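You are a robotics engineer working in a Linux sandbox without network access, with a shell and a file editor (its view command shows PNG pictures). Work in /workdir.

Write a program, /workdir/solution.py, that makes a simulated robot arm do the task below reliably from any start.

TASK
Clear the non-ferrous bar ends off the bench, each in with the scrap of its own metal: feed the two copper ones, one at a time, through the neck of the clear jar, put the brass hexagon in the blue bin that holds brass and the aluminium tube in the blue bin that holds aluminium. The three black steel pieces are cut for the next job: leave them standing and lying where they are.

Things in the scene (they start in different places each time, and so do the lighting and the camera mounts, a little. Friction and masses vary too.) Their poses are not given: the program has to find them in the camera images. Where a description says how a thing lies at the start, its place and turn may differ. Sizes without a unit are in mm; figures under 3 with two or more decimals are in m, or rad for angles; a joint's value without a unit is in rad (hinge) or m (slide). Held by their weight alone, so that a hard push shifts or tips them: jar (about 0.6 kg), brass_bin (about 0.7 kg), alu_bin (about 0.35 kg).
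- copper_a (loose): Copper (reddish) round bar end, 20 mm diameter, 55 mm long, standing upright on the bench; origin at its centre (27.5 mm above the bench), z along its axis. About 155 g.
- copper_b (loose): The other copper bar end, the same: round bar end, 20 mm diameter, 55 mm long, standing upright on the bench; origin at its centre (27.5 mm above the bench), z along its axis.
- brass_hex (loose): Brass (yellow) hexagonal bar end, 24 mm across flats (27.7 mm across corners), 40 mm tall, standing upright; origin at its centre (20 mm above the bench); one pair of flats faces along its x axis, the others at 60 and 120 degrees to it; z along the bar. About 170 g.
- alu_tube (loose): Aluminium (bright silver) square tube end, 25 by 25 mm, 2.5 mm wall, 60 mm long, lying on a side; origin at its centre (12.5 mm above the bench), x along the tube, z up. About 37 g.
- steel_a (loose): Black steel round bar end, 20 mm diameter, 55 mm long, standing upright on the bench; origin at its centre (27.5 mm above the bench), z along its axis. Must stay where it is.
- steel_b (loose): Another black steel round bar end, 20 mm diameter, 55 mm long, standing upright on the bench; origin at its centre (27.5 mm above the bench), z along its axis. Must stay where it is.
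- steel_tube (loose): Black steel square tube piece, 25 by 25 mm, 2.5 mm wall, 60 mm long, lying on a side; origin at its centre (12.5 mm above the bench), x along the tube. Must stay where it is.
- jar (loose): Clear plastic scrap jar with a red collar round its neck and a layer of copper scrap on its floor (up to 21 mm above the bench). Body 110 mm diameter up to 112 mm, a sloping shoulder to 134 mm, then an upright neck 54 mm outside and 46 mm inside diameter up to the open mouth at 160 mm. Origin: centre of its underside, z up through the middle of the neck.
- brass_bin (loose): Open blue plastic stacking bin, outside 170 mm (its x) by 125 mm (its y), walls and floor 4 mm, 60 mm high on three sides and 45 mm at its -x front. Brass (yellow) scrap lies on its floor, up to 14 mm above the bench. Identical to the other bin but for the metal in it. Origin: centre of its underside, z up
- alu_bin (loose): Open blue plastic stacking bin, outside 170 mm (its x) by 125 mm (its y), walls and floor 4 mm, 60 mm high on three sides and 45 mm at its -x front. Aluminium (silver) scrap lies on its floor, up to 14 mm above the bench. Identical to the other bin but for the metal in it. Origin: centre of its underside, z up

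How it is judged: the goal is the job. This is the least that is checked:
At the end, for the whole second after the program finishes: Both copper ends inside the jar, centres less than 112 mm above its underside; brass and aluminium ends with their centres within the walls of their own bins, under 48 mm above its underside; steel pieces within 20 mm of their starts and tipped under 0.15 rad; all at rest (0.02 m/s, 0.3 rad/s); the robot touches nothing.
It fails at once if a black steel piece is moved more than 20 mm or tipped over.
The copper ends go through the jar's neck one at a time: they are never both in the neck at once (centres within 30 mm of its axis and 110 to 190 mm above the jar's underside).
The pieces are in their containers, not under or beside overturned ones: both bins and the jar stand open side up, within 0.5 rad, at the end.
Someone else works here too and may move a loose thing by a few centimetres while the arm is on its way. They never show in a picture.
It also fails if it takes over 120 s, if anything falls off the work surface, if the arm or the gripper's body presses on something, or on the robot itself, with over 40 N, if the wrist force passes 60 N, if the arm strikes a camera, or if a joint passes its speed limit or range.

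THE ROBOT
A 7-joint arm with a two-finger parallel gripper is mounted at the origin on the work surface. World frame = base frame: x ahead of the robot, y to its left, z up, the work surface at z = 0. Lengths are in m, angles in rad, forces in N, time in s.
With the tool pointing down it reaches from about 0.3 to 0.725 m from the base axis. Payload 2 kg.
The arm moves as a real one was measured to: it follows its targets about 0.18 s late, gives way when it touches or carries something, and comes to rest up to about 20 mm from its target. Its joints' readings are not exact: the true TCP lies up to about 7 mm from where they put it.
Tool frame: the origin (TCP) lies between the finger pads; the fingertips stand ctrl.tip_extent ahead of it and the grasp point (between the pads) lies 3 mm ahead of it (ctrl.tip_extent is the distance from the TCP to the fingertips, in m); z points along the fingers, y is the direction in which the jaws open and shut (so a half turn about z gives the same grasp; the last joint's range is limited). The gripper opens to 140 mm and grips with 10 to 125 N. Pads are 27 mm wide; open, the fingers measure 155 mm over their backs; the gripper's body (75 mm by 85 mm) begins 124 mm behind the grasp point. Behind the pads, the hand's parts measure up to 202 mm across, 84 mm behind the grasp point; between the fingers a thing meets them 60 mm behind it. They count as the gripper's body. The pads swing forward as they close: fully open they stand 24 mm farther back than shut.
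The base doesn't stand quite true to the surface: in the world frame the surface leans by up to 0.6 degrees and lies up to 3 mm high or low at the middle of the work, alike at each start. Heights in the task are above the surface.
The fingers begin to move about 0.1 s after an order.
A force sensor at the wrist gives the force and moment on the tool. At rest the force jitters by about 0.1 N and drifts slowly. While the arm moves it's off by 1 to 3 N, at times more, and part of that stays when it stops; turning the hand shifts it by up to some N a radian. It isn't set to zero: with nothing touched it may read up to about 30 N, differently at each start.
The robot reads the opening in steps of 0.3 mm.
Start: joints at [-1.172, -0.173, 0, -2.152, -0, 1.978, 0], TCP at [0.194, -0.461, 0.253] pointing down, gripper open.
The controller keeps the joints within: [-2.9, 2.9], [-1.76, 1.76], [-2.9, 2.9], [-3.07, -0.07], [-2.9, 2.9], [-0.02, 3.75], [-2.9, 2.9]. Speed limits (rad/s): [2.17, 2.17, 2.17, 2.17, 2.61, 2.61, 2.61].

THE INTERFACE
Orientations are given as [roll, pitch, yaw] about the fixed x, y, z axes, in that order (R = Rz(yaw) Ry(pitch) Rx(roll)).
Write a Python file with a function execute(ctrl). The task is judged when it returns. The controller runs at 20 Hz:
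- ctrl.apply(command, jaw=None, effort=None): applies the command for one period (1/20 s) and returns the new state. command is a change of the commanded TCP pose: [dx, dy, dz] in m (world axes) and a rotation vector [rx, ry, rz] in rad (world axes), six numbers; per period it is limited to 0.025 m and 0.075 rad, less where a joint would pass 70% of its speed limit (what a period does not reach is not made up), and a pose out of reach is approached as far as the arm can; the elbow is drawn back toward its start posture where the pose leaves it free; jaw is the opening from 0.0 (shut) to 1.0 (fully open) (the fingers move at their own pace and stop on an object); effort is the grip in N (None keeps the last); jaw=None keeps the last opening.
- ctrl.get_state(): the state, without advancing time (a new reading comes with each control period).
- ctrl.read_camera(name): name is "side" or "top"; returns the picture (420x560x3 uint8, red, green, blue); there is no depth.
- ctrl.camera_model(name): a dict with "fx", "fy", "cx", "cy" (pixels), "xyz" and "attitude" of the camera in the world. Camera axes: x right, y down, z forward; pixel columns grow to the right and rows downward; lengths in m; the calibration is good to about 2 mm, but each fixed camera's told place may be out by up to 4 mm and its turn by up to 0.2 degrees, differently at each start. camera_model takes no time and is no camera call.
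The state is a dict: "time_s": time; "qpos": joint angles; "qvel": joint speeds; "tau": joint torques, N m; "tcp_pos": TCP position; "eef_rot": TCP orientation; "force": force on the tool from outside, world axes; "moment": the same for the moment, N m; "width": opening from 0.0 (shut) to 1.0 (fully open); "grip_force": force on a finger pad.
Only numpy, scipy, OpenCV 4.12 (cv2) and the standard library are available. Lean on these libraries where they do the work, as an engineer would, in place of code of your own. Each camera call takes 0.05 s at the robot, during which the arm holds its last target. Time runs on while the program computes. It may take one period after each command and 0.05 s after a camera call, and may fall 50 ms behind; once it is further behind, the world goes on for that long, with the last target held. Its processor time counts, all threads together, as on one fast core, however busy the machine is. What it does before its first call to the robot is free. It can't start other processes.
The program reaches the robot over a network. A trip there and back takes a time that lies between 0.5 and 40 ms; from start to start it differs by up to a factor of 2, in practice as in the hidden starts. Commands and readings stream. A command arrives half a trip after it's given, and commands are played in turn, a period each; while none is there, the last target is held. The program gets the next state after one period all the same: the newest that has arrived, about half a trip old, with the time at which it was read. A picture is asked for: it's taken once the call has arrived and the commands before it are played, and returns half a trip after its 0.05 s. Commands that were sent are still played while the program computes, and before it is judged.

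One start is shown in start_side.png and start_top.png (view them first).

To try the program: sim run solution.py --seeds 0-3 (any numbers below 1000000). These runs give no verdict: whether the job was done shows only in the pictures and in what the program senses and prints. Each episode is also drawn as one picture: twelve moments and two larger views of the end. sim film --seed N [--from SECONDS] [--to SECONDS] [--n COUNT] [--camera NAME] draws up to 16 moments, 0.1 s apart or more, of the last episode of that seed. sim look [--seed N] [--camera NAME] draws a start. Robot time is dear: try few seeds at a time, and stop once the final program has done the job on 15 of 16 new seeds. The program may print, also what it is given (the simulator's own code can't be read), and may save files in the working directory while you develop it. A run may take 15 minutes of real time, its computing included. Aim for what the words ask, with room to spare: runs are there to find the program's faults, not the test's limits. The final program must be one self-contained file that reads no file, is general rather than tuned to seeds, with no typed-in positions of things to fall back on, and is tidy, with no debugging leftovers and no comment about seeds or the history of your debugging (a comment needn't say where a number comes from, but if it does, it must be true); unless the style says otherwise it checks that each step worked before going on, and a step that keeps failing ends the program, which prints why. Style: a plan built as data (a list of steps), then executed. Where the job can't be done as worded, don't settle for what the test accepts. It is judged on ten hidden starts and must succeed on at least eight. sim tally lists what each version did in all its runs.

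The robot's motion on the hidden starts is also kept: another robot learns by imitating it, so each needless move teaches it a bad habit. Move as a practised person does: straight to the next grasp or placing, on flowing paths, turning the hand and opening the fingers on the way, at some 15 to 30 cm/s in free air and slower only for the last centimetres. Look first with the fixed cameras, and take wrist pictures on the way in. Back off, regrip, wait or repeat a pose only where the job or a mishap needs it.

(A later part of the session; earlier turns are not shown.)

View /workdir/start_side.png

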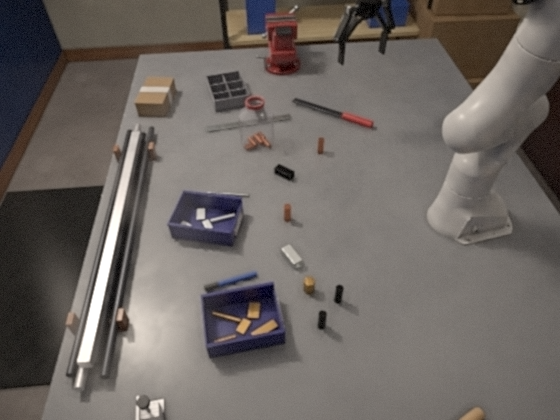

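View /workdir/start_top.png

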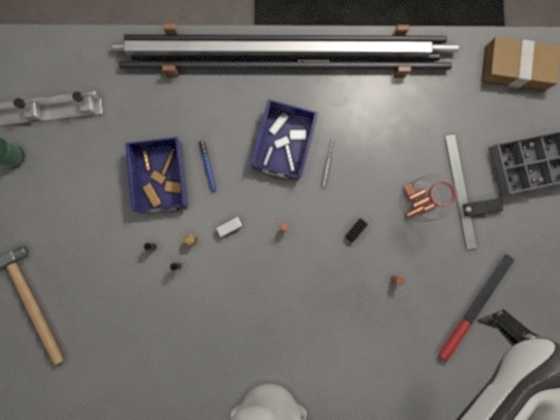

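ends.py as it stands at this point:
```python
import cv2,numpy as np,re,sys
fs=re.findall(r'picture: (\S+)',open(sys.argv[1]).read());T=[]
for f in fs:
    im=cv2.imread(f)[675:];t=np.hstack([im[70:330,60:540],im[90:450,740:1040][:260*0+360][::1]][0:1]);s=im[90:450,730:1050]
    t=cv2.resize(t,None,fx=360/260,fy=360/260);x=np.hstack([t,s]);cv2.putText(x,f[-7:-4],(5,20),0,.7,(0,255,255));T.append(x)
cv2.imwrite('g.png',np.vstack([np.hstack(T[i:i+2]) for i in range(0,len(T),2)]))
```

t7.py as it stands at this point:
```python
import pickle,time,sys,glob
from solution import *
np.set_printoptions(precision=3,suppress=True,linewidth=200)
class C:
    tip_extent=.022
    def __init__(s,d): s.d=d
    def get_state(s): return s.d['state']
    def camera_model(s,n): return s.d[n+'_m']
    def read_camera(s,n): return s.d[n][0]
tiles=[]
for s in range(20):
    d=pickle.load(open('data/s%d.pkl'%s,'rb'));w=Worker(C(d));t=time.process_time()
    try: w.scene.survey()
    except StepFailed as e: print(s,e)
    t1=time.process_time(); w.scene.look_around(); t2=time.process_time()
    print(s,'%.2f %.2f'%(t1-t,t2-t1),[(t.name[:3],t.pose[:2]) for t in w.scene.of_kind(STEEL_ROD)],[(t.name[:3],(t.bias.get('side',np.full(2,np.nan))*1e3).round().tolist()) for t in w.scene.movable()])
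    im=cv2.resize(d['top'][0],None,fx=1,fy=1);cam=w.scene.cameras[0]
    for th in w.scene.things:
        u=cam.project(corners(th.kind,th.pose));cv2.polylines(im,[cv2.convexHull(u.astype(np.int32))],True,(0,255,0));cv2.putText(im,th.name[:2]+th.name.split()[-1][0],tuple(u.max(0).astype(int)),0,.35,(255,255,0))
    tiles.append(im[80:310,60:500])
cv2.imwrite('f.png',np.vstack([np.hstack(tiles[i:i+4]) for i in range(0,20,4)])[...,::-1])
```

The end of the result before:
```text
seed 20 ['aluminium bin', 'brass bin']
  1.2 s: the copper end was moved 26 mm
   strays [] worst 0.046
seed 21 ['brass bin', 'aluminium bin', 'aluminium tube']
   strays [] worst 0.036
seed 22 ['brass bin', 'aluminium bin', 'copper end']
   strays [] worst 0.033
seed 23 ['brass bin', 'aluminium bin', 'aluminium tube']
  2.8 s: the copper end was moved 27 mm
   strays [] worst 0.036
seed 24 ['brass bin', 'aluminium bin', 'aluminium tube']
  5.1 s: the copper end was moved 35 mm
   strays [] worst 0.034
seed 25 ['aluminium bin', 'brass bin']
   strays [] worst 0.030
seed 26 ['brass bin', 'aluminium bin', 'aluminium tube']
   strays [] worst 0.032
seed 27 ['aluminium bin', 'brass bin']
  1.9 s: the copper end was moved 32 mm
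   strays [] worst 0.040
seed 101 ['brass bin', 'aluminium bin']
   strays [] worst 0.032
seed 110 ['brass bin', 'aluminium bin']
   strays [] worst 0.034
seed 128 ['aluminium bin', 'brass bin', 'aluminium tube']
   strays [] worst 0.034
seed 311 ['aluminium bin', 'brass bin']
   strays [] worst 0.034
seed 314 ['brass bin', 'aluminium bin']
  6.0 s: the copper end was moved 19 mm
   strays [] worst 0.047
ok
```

```bash
cd /workdir && cat > t16.py <<'P'
exec(open('t7.py').read().split('tiles=[]')[0])
import io,contextlib
rng=np.random.default_rng(0);ok=n=0
for s in range(100,140):
    d=pickle.load(open('data/s%d.pkl'%s,'rb'));w=Worker(C(d));sc=w.scene;sc.survey()
    for b in sc.of_kind(BIN):
        p=b.pose.copy();a=rng.uniform(0,7);b.pose=p+[.03*np.cos(a),.03*np.sin(a),0]
        with contextlib.redirect_stdout(io.StringIO()): sc.look_around()
        n+=1;e=distance(b.pose,p);ok+=e<.006
        if e>=.006: print(s,b.name,round(e*1e3))
        b.pose=p
print(ok,n)
P
python3 t16.py
```

```bash
cd /workdir && sim run solution.py --seeds 400-407 | tee fin1.log; python3 ends.py fin1.log
```

```text
100 aluminium bin 30
108 aluminium bin 30
78 80
```

```text
seed 400: ran (23.96 s, 0.47 s of it while the program computed)
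  peaks (forces smoothed over 0.04 s; joint_speed as a share of its limit): {'wrist_N': 3.99, 'joint_speed': 0.53}
  printed:
     22.6 s: done
seed 401: ran (24.98 s, 0.47 s of it while the program computed)
  peaks (forces smoothed over 0.04 s; joint_speed as a share of its limit): {'wrist_N': 3.7, 'joint_speed': 0.45}; upsets: ['copper_a was moved 19 mm at 12.8 s']
  printed:
     13.0 s: the copper end was moved 19 mm
     23.6 s: done
seed 402: ran (24.57 s, 0.5 s of it while the program computed)
  peaks (forces smoothed over 0.04 s; joint_speed as a share of its limit): {'wrist_N': 4.56, 'joint_speed': 0.5}; upsets: ['copper_a was moved 20 mm at 1.4 s']
  printed:
      1.7 s: the copper end was moved 20 mm
     23.2 s: done
seed 403: ran (26.12 s, 0.37 s of it while the program computed)
  peaks (forces smoothed over 0.04 s; joint_speed as a share of its limit): {'wrist_N': 3.74, 'joint_speed': 0.43}; upsets: ['copper_a was moved 28 mm at 6.5 s']
  printed:
      6.6 s: the copper end was moved 28 mm
     24.8 s: done
seed 404: ran (28.07 s, 0.45 s of it while the program computed)
  peaks (forces smoothed over 0.04 s; joint_speed as a share of its limit): {'wrist_N': 5.45, 'joint_speed': 0.5}; upsets: ['copper_a was moved 27 mm at 12.4 s']
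  printed:
     13.3 s: the copper end was moved 27 mm
     26.7 s: done
seed 405: ran (23.54 s, 0.42 s of it while the program computed)
  peaks (forces smoothed over 0.04 s; joint_speed as a share of its limit): {'wrist_N': 3.74, 'joint_speed': 0.51}
  printed:
     22.2 s: done
seed 406: ran (23.92 s, 0.48 s of it while the program computed)
  peaks (forces smoothed over 0.04 s; joint_speed as a share of its limit): {'wrist_N': 3.85, 'joint_speed': 0.49}
  printed:
     22.6 s: done
seed 407: ran (27.26 s, 0.49 s of it while the program computed)
  peaks (forces smoothed over 0.04 s; joint_speed as a share of its limit): {'wrist_N': 4.04, 'joint_speed': 0.5}
  printed:
     25.9 s: done
seed 400 drawn, picture: /workdir/pics/film_130_400.png
seed 401 drawn, picture: /workdir/pics/film_130_401.png
seed 402 drawn, picture: /workdir/pics/film_130_402.png
seed 403 drawn, picture: /workdir/pics/film_130_403.png
seed 404 drawn, picture: /workdir/pics/film_130_404.png
seed 405 drawn, picture: /workdir/pics/film_130_405.png
seed 406 drawn, picture: /workdir/pics/film_130_406.png
seed 407 drawn, picture: /workdir/pics/film_130_407.png
8 run
```

View /workdir/g.png

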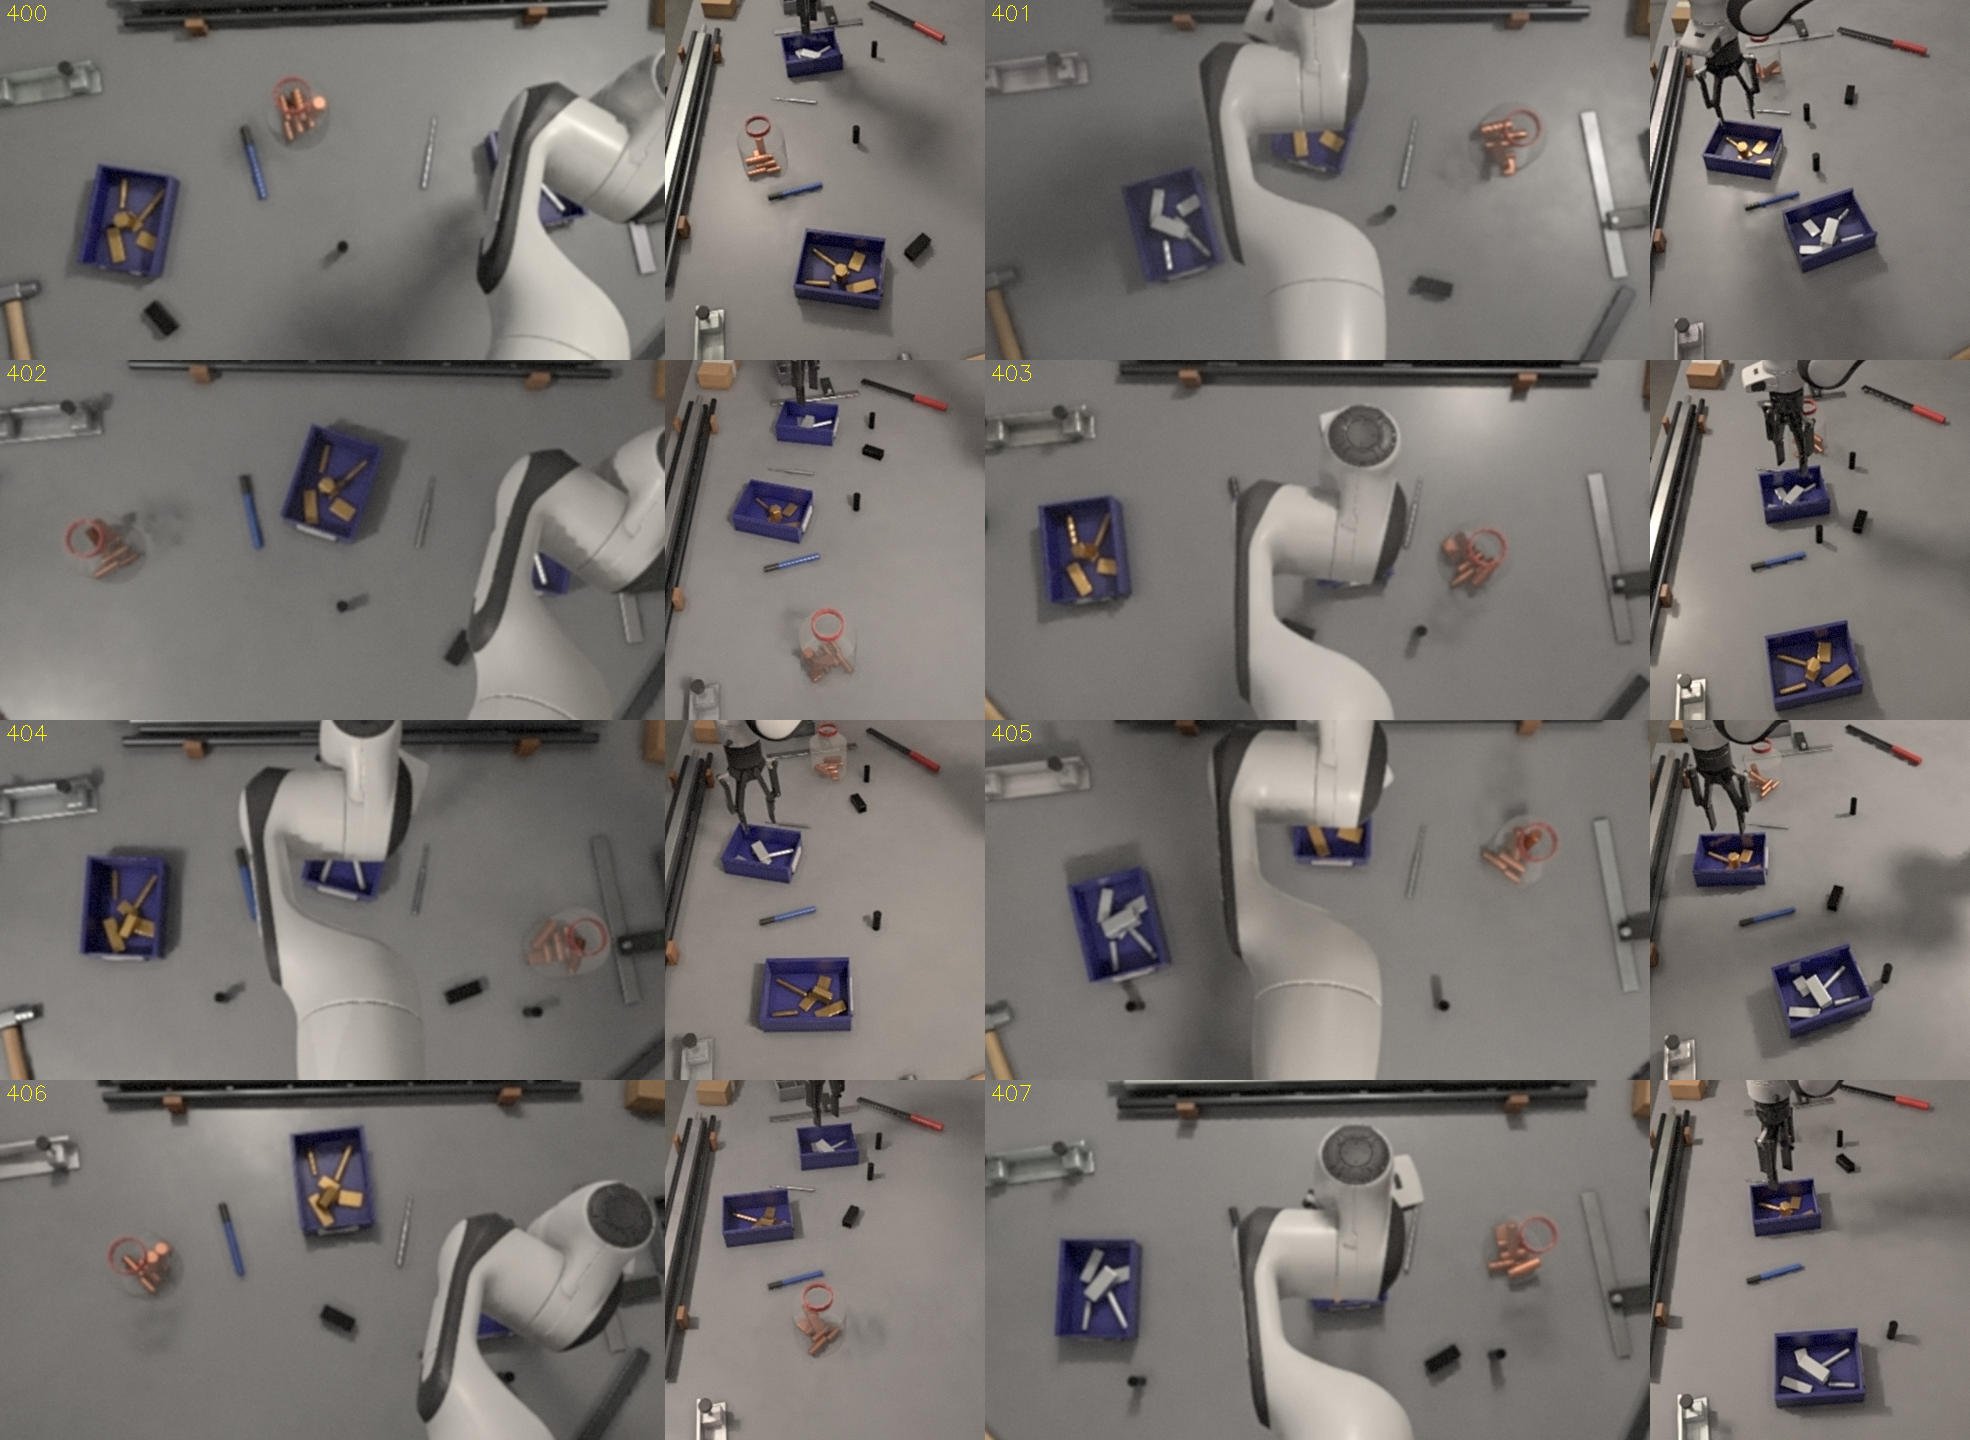

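```bash
cd /workdir && python3 -c "
import cv2,numpy as np
im=cv2.imread('pics/film_130_400.png')[675:]
a=im[105:205,225:325];b=im[190:290,775:875]
cv2.imwrite('f.png',cv2.resize(np.hstack([a,b]),None,fx=6,fy=6,interpolation=cv2.INTER_CUBIC))"; sim run solution.py --seeds 408-415 | tee fin2.log; python3 ends.py fin2.log
```

View /workdir/f.png

View /workdir/g.png

```text
seed 408: ran (25.66 s, 0.5 s of it while the program computed)
  peaks (forces smoothed over 0.04 s; joint_speed as a share of its limit): {'wrist_N': 4.6, 'joint_speed': 0.5}; upsets: ['copper_a was moved 26 mm at 1.7 s']
  printed:
      1.8 s: the copper end was moved 26 mm
     24.3 s: done
seed 409: ran (25.18 s, 0.55 s of it while the program computed)
  peaks (forces smoothed over 0.04 s; joint_speed as a share of its limit): {'wrist_N': 4.06, 'joint_speed': 0.56}
  printed:
     23.8 s: done
seed 410: ran (24.91 s, 0.49 s of it while the program computed)
  peaks (forces smoothed over 0.04 s; joint_speed as a share of its limit): {'wrist_N': 3.8, 'joint_speed': 0.48}
  printed:
     23.5 s: done
seed 411: ran (25.81 s, 0.43 s of it while the program computed)
  peaks (forces smoothed over 0.04 s; joint_speed as a share of its limit): {'wrist_N': 3.64, 'joint_speed': 0.49}; upsets: ['copper_a was moved 29 mm at 1.5 s']
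  printed:
      1.8 s: the copper end was moved 29 mm
     24.5 s: done
seed 412: ran (24.92 s, 0.44 s of it while the program computed)
  peaks (forces smoothed over 0.04 s; joint_speed as a share of its limit): {'wrist_N': 3.83, 'joint_speed': 0.51}
  printed:
     23.6 s: done
seed 413: ran (26.5 s, 0.49 s of it while the program computed)
  peaks (forces smoothed over 0.04 s; joint_speed as a share of its limit): {'wrist_N': 3.91, 'joint_speed': 0.5}; upsets: ['copper_a was moved 29 mm at 4.9 s']
  printed:
      7.2 s: the copper end was moved 28 mm
     25.1 s: done
seed 414: ran (26.53 s, 0.48 s of it while the program computed)
  peaks (forces smoothed over 0.04 s; joint_speed as a share of its limit): {'wrist_N': 4.77, 'joint_speed': 0.52}
  printed:
     25.2 s: done
seed 415: ran (24.07 s, 0.43 s of it while the program computed)
  peaks (forces smoothed over 0.04 s; joint_speed as a share of its limit): {'wrist_N': 4.25, 'joint_speed': 0.48}
  printed:
     22.7 s: done
seed 408 drawn, picture: /workdir/pics/film_138_408.png
seed 409 drawn, picture: /workdir/pics/film_138_409.png
seed 410 drawn, picture: /workdir/pics/film_138_410.png
seed 411 drawn, picture: /workdir/pics/film_138_411.png
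seed 412 drawn, picture: /workdir/pics/film_138_412.png
seed 413 drawn, picture: /workdir/pics/film_138_413.png
seed 414 drawn, picture: /workdir/pics/film_138_414.png
seed 415 drawn, picture: /workdir/pics/film_138_415.png
8 run
```

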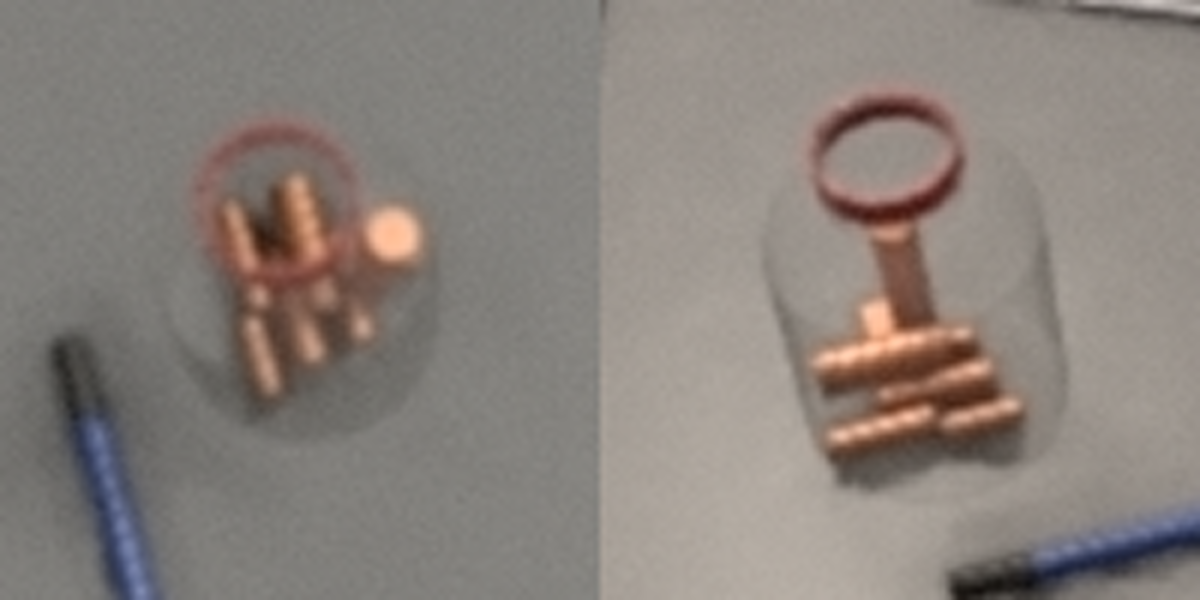

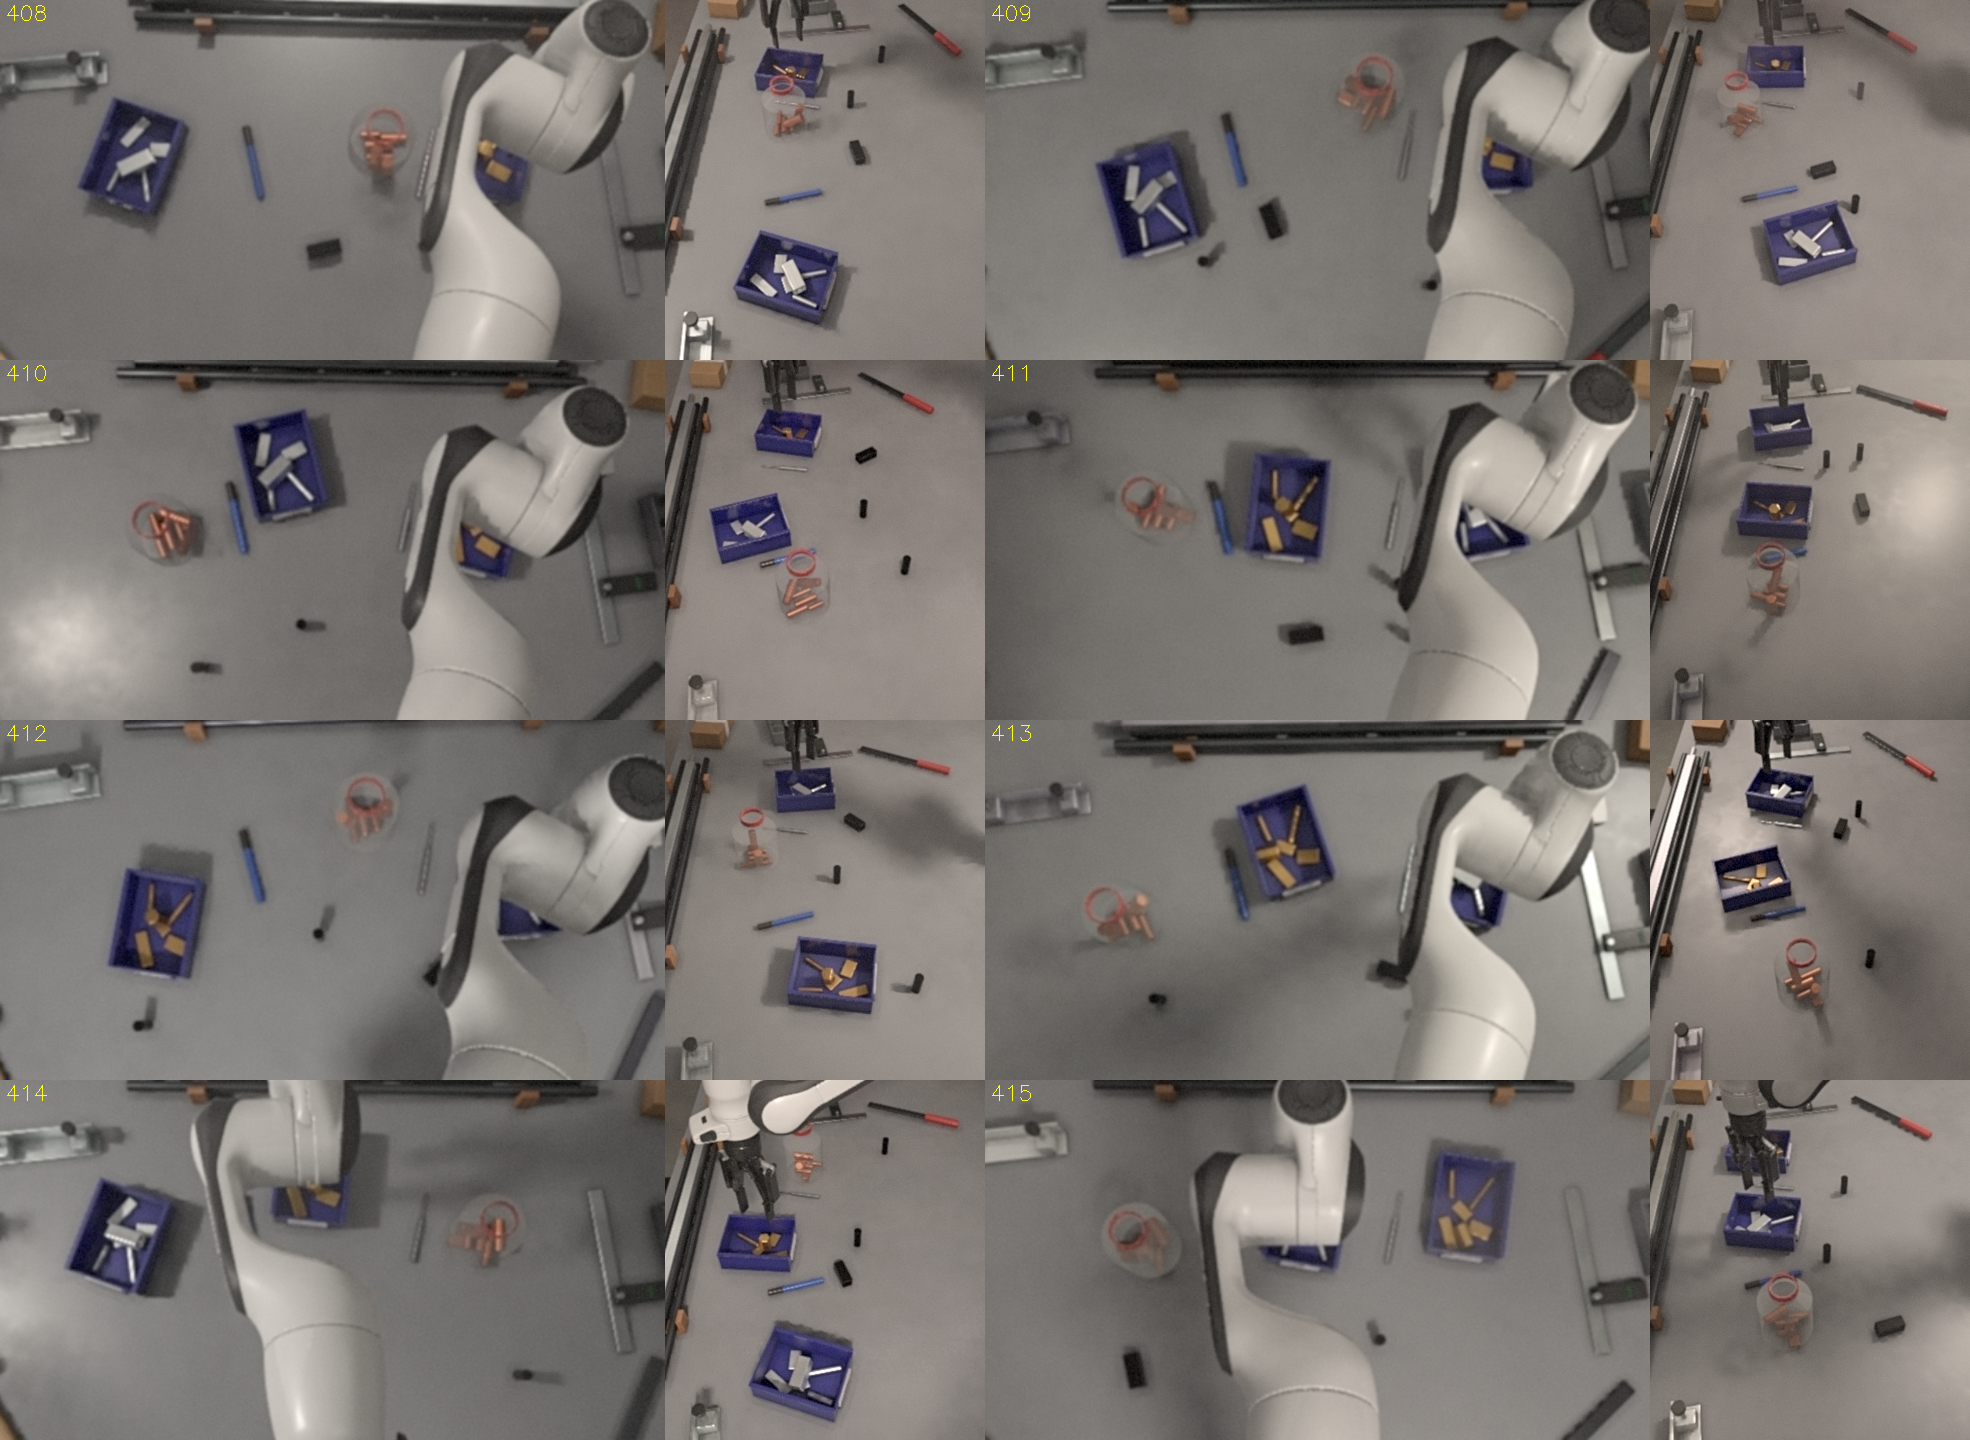

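```bash
cd /workdir && sim tally | tail -15; grep -n -i -E "seed|open\(|pickle" solution.py
```

```text
versions 1-5: 31 runs
version 6, dev.py: 8 runs, on seeds 4-11; peak wrist force 5 N, highest fall 1 mm
version 7, dev.py: 6 runs, on seeds 2,5,12,17-19; peak wrist force 5 N, highest fall 87 mm
version 8, dev.py: 2 runs, on seeds 7,9; peak wrist force 20 N, highest fall 85 mm
version 9, dev.py: 2 runs, on seeds 7,16; peak wrist force 20 N, highest fall 88 mm
version 10, dev.py: 1 runs, on seeds 7; peak wrist force 14 N, highest fall 76 mm
version 11, dev.py: 8 runs, on seeds 20-27; peak wrist force 4 N, highest fall 87 mm
version 12, dev.py: 3 runs, on seeds 21-22,26; peak wrist force 5 N, highest fall 76 mm
version 13, cap.py: 40 runs, on seeds 100-139; peak wrist force 0 N, highest fall 0 mm
version 14, dev.py: 3 runs, on seeds 101,110,128; peak wrist force 6 N, highest fall 87 mm
version 15, solution.py: 16 runs, on seeds 300-315; peak wrist force 7 N, highest fall 89 mm
version 16, dev.py: 2 runs, on seeds 311,314; peak wrist force 4 N, highest fall 88 mm
version 17, solution.py as it stands: 16 runs, on seeds 400-415; peak wrist force 6 N, highest fall 89 mm
```

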